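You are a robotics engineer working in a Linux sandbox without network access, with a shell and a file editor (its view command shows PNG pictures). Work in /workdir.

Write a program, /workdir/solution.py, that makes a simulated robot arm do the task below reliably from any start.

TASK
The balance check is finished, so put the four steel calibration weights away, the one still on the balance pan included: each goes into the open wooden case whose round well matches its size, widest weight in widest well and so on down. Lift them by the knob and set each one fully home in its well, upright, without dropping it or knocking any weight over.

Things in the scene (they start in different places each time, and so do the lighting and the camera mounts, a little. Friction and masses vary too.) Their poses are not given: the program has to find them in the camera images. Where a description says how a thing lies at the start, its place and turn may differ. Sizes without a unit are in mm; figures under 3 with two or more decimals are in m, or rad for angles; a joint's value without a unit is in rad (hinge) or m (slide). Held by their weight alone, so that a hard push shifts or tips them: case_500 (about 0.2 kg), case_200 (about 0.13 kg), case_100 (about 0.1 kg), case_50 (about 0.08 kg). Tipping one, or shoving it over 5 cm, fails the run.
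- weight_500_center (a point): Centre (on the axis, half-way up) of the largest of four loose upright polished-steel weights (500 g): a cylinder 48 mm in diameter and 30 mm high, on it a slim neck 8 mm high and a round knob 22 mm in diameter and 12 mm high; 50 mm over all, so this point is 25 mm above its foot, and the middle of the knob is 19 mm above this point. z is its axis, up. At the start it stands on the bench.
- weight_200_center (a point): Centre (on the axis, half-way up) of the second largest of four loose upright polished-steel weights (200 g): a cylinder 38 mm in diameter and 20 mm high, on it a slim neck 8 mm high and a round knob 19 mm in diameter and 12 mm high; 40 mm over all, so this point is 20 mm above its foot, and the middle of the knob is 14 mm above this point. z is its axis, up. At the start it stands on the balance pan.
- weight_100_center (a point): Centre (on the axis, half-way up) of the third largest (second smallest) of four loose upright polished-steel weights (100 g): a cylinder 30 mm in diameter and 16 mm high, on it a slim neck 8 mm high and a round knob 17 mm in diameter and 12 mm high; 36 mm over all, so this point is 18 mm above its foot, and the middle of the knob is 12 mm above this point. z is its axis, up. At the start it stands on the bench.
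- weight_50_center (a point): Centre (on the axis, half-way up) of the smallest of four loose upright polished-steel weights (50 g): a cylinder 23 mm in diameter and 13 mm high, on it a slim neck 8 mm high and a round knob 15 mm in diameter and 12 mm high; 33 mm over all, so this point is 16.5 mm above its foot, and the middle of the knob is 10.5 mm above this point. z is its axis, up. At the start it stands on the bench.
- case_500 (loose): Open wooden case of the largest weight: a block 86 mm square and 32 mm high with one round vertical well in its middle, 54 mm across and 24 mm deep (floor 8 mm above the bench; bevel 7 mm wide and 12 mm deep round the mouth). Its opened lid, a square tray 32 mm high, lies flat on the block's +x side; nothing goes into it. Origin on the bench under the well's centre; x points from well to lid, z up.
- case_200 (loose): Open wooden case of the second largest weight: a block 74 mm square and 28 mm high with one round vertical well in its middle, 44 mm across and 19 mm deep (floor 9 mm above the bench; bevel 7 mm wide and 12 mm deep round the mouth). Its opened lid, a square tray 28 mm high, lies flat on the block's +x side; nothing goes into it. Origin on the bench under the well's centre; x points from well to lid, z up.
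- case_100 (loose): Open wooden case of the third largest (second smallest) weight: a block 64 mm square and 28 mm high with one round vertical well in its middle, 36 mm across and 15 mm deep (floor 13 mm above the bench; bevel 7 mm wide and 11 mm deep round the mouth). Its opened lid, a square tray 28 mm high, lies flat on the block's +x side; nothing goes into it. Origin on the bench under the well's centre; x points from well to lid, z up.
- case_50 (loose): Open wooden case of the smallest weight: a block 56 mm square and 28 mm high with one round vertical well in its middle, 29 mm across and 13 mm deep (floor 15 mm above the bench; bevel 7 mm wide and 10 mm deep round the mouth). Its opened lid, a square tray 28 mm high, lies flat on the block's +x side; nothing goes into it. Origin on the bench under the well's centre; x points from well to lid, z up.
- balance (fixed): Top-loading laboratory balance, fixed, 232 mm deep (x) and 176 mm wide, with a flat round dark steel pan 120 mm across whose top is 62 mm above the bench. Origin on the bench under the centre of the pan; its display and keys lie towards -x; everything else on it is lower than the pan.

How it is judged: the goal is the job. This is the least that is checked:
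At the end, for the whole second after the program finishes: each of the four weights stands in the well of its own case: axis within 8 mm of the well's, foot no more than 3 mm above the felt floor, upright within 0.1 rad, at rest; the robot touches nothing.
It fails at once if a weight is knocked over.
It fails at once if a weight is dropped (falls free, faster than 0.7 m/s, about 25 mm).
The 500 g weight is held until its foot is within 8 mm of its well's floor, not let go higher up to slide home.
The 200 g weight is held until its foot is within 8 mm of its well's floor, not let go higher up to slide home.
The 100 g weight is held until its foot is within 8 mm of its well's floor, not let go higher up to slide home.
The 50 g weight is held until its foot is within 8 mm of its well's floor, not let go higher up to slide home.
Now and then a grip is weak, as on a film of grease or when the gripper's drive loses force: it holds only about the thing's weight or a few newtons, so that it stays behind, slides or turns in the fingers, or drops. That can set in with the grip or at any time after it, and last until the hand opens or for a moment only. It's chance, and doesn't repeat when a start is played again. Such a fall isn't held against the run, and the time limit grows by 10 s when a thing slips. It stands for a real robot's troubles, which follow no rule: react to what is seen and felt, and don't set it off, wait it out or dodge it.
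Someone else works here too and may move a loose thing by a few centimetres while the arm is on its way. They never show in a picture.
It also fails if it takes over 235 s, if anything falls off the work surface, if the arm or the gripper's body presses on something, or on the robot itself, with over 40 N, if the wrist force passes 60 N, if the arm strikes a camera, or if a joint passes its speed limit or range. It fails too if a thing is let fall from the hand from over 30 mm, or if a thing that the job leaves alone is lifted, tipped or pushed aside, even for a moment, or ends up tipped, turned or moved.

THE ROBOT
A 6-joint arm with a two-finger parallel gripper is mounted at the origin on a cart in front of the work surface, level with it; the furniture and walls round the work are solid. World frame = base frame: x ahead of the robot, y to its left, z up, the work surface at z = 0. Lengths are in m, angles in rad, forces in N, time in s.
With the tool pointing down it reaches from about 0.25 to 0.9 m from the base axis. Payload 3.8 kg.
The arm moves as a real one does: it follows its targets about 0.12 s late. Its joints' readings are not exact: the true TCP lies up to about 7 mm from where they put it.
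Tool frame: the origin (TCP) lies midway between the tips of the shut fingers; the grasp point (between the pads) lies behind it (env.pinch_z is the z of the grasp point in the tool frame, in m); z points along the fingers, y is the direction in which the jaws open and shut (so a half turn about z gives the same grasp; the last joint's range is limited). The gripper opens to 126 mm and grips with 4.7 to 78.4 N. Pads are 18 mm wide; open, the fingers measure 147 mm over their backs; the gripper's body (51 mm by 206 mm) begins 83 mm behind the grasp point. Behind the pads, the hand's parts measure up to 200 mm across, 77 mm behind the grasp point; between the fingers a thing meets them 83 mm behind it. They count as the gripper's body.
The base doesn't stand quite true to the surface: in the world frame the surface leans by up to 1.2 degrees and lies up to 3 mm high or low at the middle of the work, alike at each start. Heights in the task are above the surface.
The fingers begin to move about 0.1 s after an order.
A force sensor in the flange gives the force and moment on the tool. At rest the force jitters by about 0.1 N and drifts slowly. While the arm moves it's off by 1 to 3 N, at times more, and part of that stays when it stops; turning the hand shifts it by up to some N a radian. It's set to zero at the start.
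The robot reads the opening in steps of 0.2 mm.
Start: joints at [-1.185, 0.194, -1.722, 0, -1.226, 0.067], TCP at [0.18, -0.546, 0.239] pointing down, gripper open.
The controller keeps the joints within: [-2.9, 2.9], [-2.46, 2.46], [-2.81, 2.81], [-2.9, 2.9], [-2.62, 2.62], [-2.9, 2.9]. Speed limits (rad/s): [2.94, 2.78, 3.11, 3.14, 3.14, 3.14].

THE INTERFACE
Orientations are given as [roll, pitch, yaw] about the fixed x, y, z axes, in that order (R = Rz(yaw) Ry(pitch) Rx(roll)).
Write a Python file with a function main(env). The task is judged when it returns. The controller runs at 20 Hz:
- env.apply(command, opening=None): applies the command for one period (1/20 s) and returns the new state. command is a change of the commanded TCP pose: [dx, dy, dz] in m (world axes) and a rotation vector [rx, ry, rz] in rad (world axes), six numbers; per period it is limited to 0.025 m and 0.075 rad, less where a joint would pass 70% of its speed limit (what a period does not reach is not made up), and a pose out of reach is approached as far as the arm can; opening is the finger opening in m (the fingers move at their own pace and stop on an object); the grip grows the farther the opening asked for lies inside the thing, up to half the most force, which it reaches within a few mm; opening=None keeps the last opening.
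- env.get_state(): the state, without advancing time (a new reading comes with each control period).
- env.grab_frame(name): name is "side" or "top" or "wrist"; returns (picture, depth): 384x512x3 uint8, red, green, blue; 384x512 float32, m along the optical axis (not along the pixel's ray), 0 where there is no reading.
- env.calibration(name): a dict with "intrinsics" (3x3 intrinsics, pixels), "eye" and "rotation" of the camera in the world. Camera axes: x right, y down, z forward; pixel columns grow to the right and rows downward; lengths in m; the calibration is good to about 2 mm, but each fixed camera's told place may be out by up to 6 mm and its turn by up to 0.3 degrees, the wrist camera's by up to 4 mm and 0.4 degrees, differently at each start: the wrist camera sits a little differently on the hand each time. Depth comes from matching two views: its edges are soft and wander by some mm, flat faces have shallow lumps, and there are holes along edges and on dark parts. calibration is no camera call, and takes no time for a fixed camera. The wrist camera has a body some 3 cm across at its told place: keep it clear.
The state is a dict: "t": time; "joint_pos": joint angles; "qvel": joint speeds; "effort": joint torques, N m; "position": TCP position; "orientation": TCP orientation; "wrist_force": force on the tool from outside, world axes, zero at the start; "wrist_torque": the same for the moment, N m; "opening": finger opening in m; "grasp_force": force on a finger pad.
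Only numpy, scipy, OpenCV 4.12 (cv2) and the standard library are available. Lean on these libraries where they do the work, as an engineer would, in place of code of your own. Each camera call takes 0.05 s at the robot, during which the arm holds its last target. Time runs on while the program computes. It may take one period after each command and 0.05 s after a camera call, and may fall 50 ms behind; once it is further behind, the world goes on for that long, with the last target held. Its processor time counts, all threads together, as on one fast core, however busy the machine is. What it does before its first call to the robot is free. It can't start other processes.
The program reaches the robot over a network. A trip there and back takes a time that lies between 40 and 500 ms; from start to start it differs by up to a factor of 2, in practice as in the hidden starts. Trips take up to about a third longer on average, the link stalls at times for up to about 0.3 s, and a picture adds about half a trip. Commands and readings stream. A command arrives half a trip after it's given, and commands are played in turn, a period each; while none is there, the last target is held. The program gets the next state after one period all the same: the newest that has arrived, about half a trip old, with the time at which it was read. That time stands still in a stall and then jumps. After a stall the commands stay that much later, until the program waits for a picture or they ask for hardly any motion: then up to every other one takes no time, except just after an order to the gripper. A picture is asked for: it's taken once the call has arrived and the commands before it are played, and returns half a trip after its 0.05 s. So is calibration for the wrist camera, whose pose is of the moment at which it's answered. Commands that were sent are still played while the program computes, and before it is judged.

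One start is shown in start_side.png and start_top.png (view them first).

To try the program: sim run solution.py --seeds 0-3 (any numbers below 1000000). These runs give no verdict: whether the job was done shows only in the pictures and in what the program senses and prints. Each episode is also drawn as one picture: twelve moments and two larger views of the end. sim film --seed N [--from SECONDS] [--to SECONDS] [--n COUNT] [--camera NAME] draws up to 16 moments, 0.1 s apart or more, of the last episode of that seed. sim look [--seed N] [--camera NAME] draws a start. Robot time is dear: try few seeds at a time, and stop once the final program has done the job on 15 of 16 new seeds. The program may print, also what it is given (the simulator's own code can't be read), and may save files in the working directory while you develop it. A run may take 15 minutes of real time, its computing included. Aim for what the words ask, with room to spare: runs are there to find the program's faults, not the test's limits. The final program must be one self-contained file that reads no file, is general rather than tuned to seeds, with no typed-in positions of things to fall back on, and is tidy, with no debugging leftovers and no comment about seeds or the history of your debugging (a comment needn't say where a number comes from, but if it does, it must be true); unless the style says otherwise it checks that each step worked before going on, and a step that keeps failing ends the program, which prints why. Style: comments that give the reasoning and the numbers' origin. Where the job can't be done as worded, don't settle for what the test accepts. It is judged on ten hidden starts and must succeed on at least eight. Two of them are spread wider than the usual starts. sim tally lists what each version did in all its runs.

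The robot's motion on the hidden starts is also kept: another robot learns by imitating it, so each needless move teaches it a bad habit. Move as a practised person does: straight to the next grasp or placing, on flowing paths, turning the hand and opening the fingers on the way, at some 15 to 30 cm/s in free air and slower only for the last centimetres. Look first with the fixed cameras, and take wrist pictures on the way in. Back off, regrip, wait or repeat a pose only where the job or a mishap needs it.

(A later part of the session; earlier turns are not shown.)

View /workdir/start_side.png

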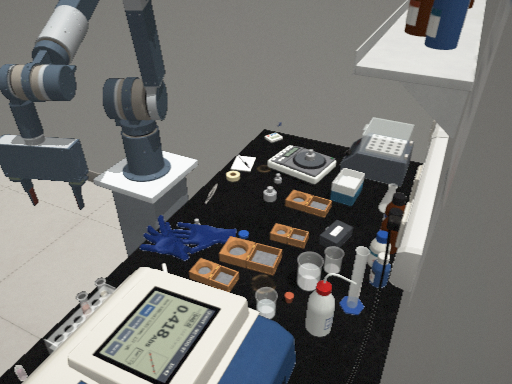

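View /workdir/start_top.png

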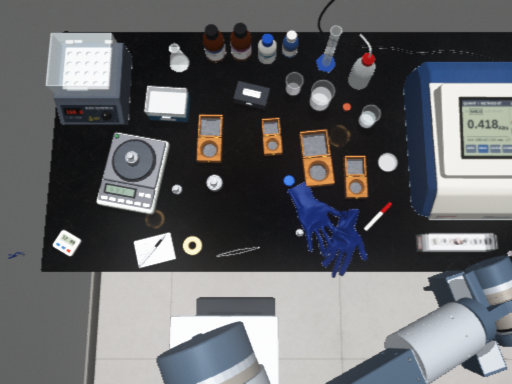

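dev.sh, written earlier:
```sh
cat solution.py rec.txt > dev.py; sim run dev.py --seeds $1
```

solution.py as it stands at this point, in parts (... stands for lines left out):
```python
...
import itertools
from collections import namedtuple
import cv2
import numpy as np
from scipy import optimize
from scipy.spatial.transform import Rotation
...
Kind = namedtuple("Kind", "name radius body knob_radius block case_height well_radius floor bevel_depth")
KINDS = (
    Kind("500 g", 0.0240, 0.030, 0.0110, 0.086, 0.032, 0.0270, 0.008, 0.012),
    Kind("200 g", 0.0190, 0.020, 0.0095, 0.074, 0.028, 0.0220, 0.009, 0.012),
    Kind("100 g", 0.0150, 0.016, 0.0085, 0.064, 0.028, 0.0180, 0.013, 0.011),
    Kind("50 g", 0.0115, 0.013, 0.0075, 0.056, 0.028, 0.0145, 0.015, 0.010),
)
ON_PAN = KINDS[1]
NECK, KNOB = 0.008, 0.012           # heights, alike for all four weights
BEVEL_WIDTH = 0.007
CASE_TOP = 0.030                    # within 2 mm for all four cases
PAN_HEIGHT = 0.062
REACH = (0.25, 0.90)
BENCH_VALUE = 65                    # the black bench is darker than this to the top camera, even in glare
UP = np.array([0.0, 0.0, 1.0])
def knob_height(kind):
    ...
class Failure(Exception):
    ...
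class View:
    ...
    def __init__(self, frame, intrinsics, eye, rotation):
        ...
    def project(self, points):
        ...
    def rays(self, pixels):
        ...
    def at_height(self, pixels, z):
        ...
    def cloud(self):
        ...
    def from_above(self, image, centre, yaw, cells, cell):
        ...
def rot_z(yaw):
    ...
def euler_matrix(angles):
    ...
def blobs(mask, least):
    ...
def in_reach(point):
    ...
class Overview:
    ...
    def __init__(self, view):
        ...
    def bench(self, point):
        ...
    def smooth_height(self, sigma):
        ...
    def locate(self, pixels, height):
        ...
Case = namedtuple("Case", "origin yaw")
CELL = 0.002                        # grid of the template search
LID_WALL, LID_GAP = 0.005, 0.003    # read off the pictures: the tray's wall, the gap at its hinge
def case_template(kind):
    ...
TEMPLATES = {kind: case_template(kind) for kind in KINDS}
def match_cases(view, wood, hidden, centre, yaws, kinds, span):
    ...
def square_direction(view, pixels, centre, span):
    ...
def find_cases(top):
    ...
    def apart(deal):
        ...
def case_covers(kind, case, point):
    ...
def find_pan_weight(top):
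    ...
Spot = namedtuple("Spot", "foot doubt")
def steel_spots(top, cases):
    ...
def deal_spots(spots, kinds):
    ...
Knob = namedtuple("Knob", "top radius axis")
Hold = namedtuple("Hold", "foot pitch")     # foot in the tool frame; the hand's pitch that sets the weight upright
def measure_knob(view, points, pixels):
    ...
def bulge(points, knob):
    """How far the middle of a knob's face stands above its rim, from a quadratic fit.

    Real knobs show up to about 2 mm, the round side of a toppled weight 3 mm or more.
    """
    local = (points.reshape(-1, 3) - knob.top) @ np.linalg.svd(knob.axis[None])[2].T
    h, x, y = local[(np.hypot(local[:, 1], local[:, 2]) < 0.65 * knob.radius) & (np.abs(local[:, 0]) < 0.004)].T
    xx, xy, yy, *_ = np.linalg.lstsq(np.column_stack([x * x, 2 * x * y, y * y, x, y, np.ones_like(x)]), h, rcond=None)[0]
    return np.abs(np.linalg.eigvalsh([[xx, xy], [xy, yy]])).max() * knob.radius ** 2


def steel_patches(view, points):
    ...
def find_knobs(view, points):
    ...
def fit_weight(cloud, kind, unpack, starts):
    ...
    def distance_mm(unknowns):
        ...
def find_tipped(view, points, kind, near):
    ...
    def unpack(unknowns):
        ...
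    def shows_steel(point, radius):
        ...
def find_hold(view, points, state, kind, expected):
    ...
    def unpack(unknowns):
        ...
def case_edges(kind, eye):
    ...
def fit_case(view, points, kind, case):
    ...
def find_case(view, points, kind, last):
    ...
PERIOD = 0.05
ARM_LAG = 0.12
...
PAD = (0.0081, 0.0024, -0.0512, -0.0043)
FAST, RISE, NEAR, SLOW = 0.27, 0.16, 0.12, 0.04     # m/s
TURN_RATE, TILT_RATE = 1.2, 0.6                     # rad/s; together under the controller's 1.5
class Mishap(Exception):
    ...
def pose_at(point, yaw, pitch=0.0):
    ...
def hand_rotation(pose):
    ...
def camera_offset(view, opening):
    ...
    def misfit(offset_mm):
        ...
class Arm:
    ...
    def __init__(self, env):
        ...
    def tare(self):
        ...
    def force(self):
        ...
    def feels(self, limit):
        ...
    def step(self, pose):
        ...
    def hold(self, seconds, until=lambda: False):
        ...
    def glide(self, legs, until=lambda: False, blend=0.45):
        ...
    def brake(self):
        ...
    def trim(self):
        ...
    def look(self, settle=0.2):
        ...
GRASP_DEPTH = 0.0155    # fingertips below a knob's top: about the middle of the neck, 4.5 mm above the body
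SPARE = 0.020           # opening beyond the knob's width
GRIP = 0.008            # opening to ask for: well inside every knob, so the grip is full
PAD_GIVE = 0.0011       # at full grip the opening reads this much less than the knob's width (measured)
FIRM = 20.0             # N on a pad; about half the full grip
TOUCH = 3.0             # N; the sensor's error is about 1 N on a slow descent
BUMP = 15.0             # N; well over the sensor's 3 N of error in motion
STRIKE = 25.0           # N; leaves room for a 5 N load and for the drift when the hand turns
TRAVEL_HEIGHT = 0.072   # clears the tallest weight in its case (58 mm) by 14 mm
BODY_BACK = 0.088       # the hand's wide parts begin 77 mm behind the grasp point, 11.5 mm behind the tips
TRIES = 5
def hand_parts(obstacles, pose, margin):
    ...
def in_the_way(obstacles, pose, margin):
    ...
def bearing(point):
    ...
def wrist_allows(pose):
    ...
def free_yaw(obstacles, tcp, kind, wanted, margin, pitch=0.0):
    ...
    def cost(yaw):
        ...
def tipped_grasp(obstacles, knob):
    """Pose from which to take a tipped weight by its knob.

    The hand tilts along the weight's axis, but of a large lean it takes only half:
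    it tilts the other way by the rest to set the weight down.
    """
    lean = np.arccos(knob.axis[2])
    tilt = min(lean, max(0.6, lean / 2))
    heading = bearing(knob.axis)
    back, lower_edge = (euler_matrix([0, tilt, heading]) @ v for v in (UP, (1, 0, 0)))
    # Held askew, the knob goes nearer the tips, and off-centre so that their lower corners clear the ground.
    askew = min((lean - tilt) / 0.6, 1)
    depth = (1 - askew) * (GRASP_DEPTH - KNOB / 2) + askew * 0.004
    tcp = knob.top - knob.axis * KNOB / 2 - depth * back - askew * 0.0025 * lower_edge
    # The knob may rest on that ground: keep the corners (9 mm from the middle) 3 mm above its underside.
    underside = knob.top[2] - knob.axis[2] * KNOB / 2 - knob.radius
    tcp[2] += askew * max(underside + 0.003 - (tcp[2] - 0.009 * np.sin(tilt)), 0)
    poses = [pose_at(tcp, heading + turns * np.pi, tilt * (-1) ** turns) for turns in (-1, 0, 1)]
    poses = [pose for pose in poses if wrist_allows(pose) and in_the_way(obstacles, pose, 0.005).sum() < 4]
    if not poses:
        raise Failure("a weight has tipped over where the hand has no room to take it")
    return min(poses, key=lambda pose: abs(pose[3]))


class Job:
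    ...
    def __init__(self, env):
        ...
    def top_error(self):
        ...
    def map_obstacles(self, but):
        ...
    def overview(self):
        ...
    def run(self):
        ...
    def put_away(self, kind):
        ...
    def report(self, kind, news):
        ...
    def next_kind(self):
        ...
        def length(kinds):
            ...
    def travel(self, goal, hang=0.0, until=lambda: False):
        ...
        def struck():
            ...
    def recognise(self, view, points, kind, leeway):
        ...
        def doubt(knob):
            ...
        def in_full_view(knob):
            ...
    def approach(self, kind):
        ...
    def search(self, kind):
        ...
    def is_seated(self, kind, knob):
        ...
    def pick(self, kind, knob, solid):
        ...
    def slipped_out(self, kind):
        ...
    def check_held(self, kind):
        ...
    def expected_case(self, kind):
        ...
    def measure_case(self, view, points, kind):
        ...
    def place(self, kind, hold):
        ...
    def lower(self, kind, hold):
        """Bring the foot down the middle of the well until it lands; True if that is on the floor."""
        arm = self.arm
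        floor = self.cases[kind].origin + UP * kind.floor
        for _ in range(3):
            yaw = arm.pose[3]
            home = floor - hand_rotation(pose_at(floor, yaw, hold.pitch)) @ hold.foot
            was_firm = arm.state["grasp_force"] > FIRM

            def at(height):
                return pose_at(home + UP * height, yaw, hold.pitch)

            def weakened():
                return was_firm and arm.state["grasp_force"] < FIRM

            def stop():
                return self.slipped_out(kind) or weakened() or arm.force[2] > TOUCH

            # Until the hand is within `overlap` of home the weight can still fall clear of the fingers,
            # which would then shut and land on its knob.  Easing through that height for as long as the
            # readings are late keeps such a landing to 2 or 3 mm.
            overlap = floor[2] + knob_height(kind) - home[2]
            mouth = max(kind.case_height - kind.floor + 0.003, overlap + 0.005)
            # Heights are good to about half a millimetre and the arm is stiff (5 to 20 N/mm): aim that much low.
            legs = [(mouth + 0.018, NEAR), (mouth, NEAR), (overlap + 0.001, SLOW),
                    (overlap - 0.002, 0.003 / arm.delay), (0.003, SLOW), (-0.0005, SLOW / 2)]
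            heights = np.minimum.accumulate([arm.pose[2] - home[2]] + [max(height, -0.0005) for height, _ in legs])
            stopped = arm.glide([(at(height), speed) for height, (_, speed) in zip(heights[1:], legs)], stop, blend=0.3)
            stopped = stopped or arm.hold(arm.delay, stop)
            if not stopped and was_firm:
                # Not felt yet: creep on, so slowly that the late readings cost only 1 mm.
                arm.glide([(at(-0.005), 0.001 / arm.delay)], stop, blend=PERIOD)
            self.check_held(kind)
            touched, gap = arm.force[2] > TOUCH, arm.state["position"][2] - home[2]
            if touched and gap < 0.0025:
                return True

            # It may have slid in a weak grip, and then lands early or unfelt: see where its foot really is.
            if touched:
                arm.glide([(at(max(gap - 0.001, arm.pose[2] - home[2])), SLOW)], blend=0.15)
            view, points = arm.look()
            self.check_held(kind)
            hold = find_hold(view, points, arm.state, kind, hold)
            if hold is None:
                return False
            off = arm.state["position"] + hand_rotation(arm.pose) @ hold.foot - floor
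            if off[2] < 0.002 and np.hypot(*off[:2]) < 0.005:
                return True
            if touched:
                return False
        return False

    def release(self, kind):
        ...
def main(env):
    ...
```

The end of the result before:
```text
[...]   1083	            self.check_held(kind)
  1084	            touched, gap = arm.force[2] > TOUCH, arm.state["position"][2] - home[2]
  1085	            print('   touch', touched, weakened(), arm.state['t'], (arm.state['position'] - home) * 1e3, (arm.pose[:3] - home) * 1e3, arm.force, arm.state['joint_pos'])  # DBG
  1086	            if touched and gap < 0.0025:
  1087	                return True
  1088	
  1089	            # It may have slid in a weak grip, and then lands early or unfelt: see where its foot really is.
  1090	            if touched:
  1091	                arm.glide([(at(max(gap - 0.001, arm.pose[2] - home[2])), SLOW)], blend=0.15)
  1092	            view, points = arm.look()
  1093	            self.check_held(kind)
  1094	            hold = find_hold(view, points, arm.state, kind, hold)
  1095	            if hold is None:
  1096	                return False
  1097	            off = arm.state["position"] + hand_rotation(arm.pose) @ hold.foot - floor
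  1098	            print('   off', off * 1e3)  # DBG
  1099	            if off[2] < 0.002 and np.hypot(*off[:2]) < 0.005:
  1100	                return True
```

```bash
cd /workdir && cat -n dbg_solution.py | sed -n 775,878p; cat -n dbg_solution.py | sed -n '1100,$p'; cat dev.sh rec.txt
```

```text
   775	    def top_error(self):
   776	        """What the wrist camera has had to add to the top camera's places so far."""
   777	        # That error stays under 2 cm; a larger shift is somebody's doing.
   778	        shifts = [shift for shift in self.shifts if np.hypot(*shift[:2]) < 0.02]
   779	        return np.median(shifts, axis=0) if shifts else np.zeros(3)
   780	
   781	    def map_obstacles(self, but):
   782	        """The fixtures, and the weights other than the one in hand."""
   783	        angles = np.linspace(0, 2 * np.pi, 12, endpoint=False)
   784	        ring = np.column_stack([np.cos(angles), np.sin(angles), np.zeros(12)])
   785	        weights = [self.feet[kind] + ring * radius + UP * height for kind in KINDS if kind != but
   786	                   for radius, height in ((kind.radius, kind.body), (kind.knob_radius, knob_height(kind)))]
   787	        self.obstacles = np.vstack([self.fixtures + self.top_error(), *weights])
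   788	
   789	    def overview(self):
   790	        told = self.env.calibration("top")
   791	        return Overview(View(self.env.grab_frame("top"), told["intrinsics"], told["eye"],
   792	                             euler_matrix(told["rotation"])))
   793	
   794	    def run(self):
   795	        while self.todo:
   796	            self.put_away(self.next_kind())
   797	        self.arm.glide([(self.arm.pose + (0, 0, 0.06, 0, 0), RISE)])
   798	
   799	    def put_away(self, kind):
   800	        for _ in range(TRIES):
   801	            self.map_obstacles(but=kind)
   802	            try:
   803	                knob, solid = self.approach(kind)
   804	                if not self.is_seated(kind, knob):          # a weight that slipped may have landed in its well
   805	                    kind, hold = self.pick(kind, knob, solid)
   806	                    self.place(kind, hold)
   807	                self.todo.remove(kind)
   808	                self.report(kind, "in its well")
   809	                return
   810	            except Mishap as mishap:
   811	                trouble = mishap
   812	                self.report(kind, trouble)
   813	        raise Failure(f"{TRIES} tries with the {kind.name} weight failed; the last: {trouble}")
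   814	
   815	    def report(self, kind, news):
   816	        print(f"{self.arm.state['t']:.1f} s, {kind.name} weight: {news}")
   817	
   818	    def next_kind(self):
   819	        """The first of the sequence with the shortest empty runs."""
   820	        def length(kinds):
   821	            starts = [self.arm.pose] + [self.cases[kind].origin for kind in kinds]
   822	            return sum(np.linalg.norm(self.feet[kind][:2] - start[:2]) for kind, start in zip(kinds, starts))
   823	        return min(itertools.permutations(self.todo), key=length)[0]
   824	
   825	    # -- moving about
   826	    def travel(self, goal, hang=0.0, until=lambda: False):
   827	        """Up, over whatever lies between, and on to goal; `hang` is how far a load reaches below the tips."""
   828	        start = self.arm.pose
   829	        shares = np.linspace(0, 1, 13)
   830	        poses = start + shares[:, None] * (goal - start)
   831	        near = self.obstacles[np.linalg.norm(self.obstacles[:, :2] - poses[6, :2], axis=1)
   832	                              < np.linalg.norm(goal[:2] - start[:2]) / 2 + 0.14]
   833	        # Leave straight up, far enough for the tips to clear the knob they were round.
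   834	        poses[0, 2] += 0.03 if start[2] < self.top.bench(start) + 0.1 else 0.0
   835	        for pose in poses:
   836	            under = near[np.linalg.norm(near[:, :2] - pose[:2], axis=1) < 0.055, 2]
   837	            z, hand = hand_parts(near, pose_at(pose[:3], pose[3]), 0.015)
   838	            pose[2] = max(pose[2] + (hand - z).max(initial=0), under.max(initial=0) + 0.02 + hang,
   839	                          self.top.bench(pose) + TRAVEL_HEIGHT + hang)
   840	        # A string pulled taut over those heights.
   841	        taut = [0]
   842	        while taut[-1] < len(poses) - 1:
   843	            i = taut[-1]
   844	            taut.append(i + 1 + np.argmax((poses[i + 1:, 2] - poses[i, 2]) / (shares[i + 1:] - shares[i])))
   845	        # Slow down for the last 2 cm, so that the arm has settled when its picture is taken.
   846	        last = poses[taut[-2]] - poses[-1]
   847	        slowing = poses[-1] + last * min(0.5, 0.02 / max(np.linalg.norm(last[:3]), 1e-6))
   848	        legs = [(poses[i], FAST) for i in taut[1:-1]]
   849	
   850	        def struck():
   851	            # Near the start the late readings may still show the last contact.
   852	            return np.linalg.norm(self.arm.state["position"] - start[:3]) > 0.02 and self.arm.feels(STRIKE)
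   853	
   854	        self.arm.glide([(poses[0], RISE), *legs, (slowing, FAST), (poses[-1], NEAR)], lambda: until() or struck())
   855	        if struck():
   856	            raise Failure("the hand ran into something on its way")
   857	
   858	    # -- finding and taking a weight
   859	    def recognise(self, view, points, kind, leeway):
   860	        """The knob most like this kind's in width, height and place; or None."""
   861	        bare = points[(view.value < 90) & ~view.hand][::5]
   862	        level = bare[:, 2] - self.top.bench(bare)
   863	        level = level[np.abs(level) < 0.02]
   864	        # The two cameras differ by some mm about the height of the bench.
   865	        bias = np.median(level) if len(level) > 200 else 0.0
   866	
   867	        def doubt(knob):
   868	            lift = knob.top[2] - self.top.bench(knob.top) - bias - knob_height(kind)
   869	            if lift > PAN_HEIGHT / 2:
   870	                lift = abs(lift - PAN_HEIGHT)
   871	            # After a fall a weight can stand on something; it cannot stand lower than the bench.
   872	            by_height = min((lift / 0.0015) ** 2, 5) if lift > 0 else (lift / 0.002) ** 2
   873	            by_width = ((knob.radius + 0.0003 - kind.knob_radius) / 0.0006) ** 2
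   874	            return by_height + by_width + (np.linalg.norm(knob.top[:2] - self.feet[kind][:2]) / leeway) ** 2
   875	
   876	        def in_full_view(knob):
   877	            col, row = np.round(view.project(knob.top)).astype(int)
   878	            reach = int((kind.knob_radius + 0.001) * view.K[0, 0] / np.linalg.norm(knob.top - view.eye))
  1100	                return True
  1101	            if touched:
  1102	                return False
  1103	        return False
  1104	
  1105	    def release(self, kind):
  1106	        """Open the fingers, and see while they open that the weight stands right."""
  1107	        arm = self.arm
  1108	        arm.opening = 2 * kind.knob_radius + SPARE
  1109	        view, points = arm.look(0.25)
  1110	        if arm.state["opening"] < arm.opening - SPARE / 2:      # a weak drive opens slowly
  1111	            if not arm.hold(3.0, lambda: arm.state["opening"] > arm.opening - SPARE / 2):
  1112	                raise Failure("the fingers do not open")
  1113	            view, points = arm.look(0.0)
  1114	        self.feet[kind] = self.cases[kind].origin + UP * kind.floor
  1115	        knobs = find_knobs(view, points)
  1116	        print('   seated', [((k.top - self.feet[kind] - UP * knob_height(kind)) * 1e3, round(k.radius * 1e3, 1), k.axis) for k in knobs if np.linalg.norm(k.top - arm.pose[:3]) < .03])  # DBG
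  1117	        # Where a glove covers the knob, the landing that was felt has to do.
  1118	        col, row = np.round(view.project(self.feet[kind] + UP * knob_height(kind))).astype(int)
  1119	        covered = view.blue[row - 10:row + 11, col - 10:col + 11].mean() > 0.1
  1120	        if not covered and not any(self.is_seated(kind, knob) for knob in knobs):
  1121	            self.fallen.add(kind)
  1122	            raise Mishap("it is not seen to stand right in its well")
  1123	
  1124	
  1125	def main(env):
  1126	    try:
  1127	        Job(env).run()
  1128	    except Failure as failure:
  1129	        print(f"Stopped: {failure}")
cat solution.py rec.txt > dev.py; sim run dev.py --seeds $1

import pickle as _p, time as _t, traceback as _tb
_main=main
class _Rec:
    def __init__(s,env):s.e=env;s.log=[];s.fr=[];s.pinch_z=env.pinch_z
    def apply(s,c,opening=None):
        st=s.e.apply(c,opening);s.log.append((np.array(c),opening,st));return st
    def get_state(s):return s.e.get_state()
    def calibration(s,n):return s.e.calibration(n)
    def grab_frame(s,n):
        f=s.e.grab_frame(n);s.log.append((None,n,s.e.get_state()));return f
_views=[]
_look=Arm.look
def _l(self,*a,**k):
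    v,p=_look(self,*a,**k);_views.append(dict(f=(v.rgb,v.depth),K=v.K,eye=v.eye,R=v.R,hand=v.hand,s=self.state,pose=self.pose.copy()));return v,p
Arm.look=_l
def main(env):
    np.set_printoptions(precision=2, suppress=True, linewidth=200, legacy='1.25')
    r=_Rec(env)
    try:_main(r)
    except Exception:print(_tb.format_exc())
    n='data/r_%d.pkl'%(_t.time()*1000%1e9);print(n)
    _p.dump(dict(log=r.log,views=_views),open(n,'wb'))
```

```bash
cd /workdir && python3 - <<'E'
s=open('dbg_solution.py').read()
def rep(a,b):
    global s
    assert s.count(a)==1,a
    s=s.replace(a,b)
rep("""    xx, xy, yy, *_ = np.linalg.lstsq(np.column_stack([x * x, 2 * x * y, y * y, x, y, np.ones_like(x)]), h, rcond=None)[0]
""","""    terms = np.column_stack([x * x, 2 * x * y, y * y, x, y, np.ones_like(x)])
    xx, xy, yy, *_ = np.linalg.lstsq(terms, h, rcond=None)[0]
""")
rep("""    tilt = min(lean, max(0.6, lean / 2))
    heading = bearing(knob.axis)
""","""    heading = bearing(knob.axis)
    # Pointing down, the hand is only some 0.7 rad from lining up with the forearm, where the
    # wrist is singular: it may lean back towards the base by half of that.
    towards_base = -np.cos(heading - bearing(knob.top))
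    tilt = min(lean, max(0.6, lean / 2), 0.35 / max(towards_base, 0.01))
    if lean - tilt > 0.9:
        raise Failure("a weight lies with its knob towards the robot, where the wrist cannot follow")
""")
rep("""            touched, gap = arm.force[2] > TOUCH, arm.state["position"][2] - home[2]
""","""            touched = arm.force[2] > TOUCH
            *aside, gap = arm.state["position"] - home
""")
rep("""            if touched and gap < 0.0025:
""","""            if touched and gap < 0.0025 and np.hypot(*aside) < 0.005:
""")
open('dbg_solution.py','w').write(s)
E
grep -v "# DBG" dbg_solution.py > solution.py; awk 'length>120' solution.py; python3 -m pyflakes solution.py; cat dbg_solution.py rec.txt inj4.txt > devinj.py; sim run devinj.py --seeds 21 | tail -70
```

```text
seed 21: ran (46.12 s, 0.23 s of it while the program computed)
  peaks (forces smoothed over 0.04 s; joint_speed as a share of its limit): {'wrist_N': 6.45, 'joint_speed': 0.23}
  printed:
       knob 50 g [ 1.11 -1.9   0.21] 7.3 [0. 0. 1.] track [0. 0. 0.]
       grasp 6.7583 0.013847 39.20580893754959 [0.9  0.55 0.35] [ 0.28 -0.18 -0.41] [0. 0.] [ 0.07  0.25 -2.17  0.   -0.72  0.07]
       hold [-2.82 -8.9   0.02] 0.9120879120879121
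       foot [-1.39  0.    0.6 ] 0.0 13.636127561330795
       fit 116 116 29 87
       case [-0.81  0.78 -0.75] -0.0 0.0
    INJECT let go on the bevel
       seated [(array([-0.97,  2.6 ,  0.24]), 6.1, array([0.02, 0.01, 1.  ]))]
    12.2 s, 50 g weight: in its well
       knob 200 g [3.31 0.43 0.18] 9.0 [0. 0. 1.] track [0.15 0.21 0.18]
       grasp 16.2167 0.017932999999999998 39.200851768255234 [0.58 0.52 0.38] [ 0.81 -0.11 -1.93] [0. 0.] [ 0.49  0.58 -1.52  0.   -1.05  0.49]
       hold [-2.35 -8.48 -0.  ] 0.9274809160305344
       foot [-1.57  0.    1.02] 0.0 39.200147576630116
       fit 109 112 23 86
       case [-2.35 -6.16  0.98] 0.02 0.0
    INJECT let go on the bevel
       seated [(array([ 0.01,  1.08, -0.11]), 9.2, array([-0.01,  0.03,  1.  ]))]
    22.9 s, 200 g weight: in its well
       knob 500 g [-0.29 -3.75  0.47] 10.1 [0. 0. 1.] track [ 0.46 -0.4   0.57]
       grasp 26.7833 0.020884 39.200471229851246 [0.68 0.16 0.17] [0.3  0.31 0.01] [0. 0.] [-0.06  0.37 -1.95 -0.   -0.82 -0.06]
       hold [-1.96 -9.01  0.03] 0.9393939393939394
       foot [0.09 0.   0.48] 0.0 39.19976759701967
       fit 99 99 13 86
       case [ 3.25 -3.54 -0.4 ] 0.01 0.0
    INJECT let go on the bevel
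       seated [(array([-1.6 , -6.4 ,  0.45]), 10.9, array([-0.01, -0.01,  1.  ]))]
    32.0 s, 500 g weight: it is not seen to stand right in its well
       knob 500 g [-0.65 -5.27  0.77] 10.2 [-0.02  0.01  1.  ] track [0.09 0.05 0.54]
       fit 89 90 19 70
       case [-2.6  -8.99  0.82] 0.07 0.0
    33.5 s, 500 g weight: in its well
       knob 100 g [ 1.   -3.71  1.43] 7.8 [0. 0. 1.] track [ 0.25  0.21 -0.58]
       grasp 37.0 0.015889999999999998 39.20467995107174 [0.7  0.08 0.16] [0.12 0.43 0.73] [0. 0.] [-0.11  0.28 -2.12 -0.   -0.74 -0.11]
       hold [-3.16 -8.12  0.03] 0.9361702127659575
       foot [-1.48  0.    1.37] 0.0 39.20531440526247
       fit 116 116 25 91
       case [ 0.07 -5.2   1.21] -0.0 0.0
    INJECT let go on the bevel
       seated [(array([ 0.87, -1.36, -5.6 ]), 13.0, array([ 0.26, -0.04,  0.96]))]
    42.9 s, 100 g weight: it is not seen to stand right in its well
       tipped 2045 0.953125 [ 538.67 -366.39   42.31] [-0.77  0.56  0.31]
       knob 100 g [-23.74  13.15 -11.31] 8.5 [-0.77  0.56  0.31] track [ 0.05 -0.16  0.63]
       fit 125 127 40 85
       case [-0.19 -2.34  0.26] 0.02 0.0
    Stopped: a weight lies with its knob towards the robot, where the wrist cannot follow
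    data/r_228295485.pkl
seed 21 drawn, picture: /workdir/pics/film_63_21.png
1 run
```

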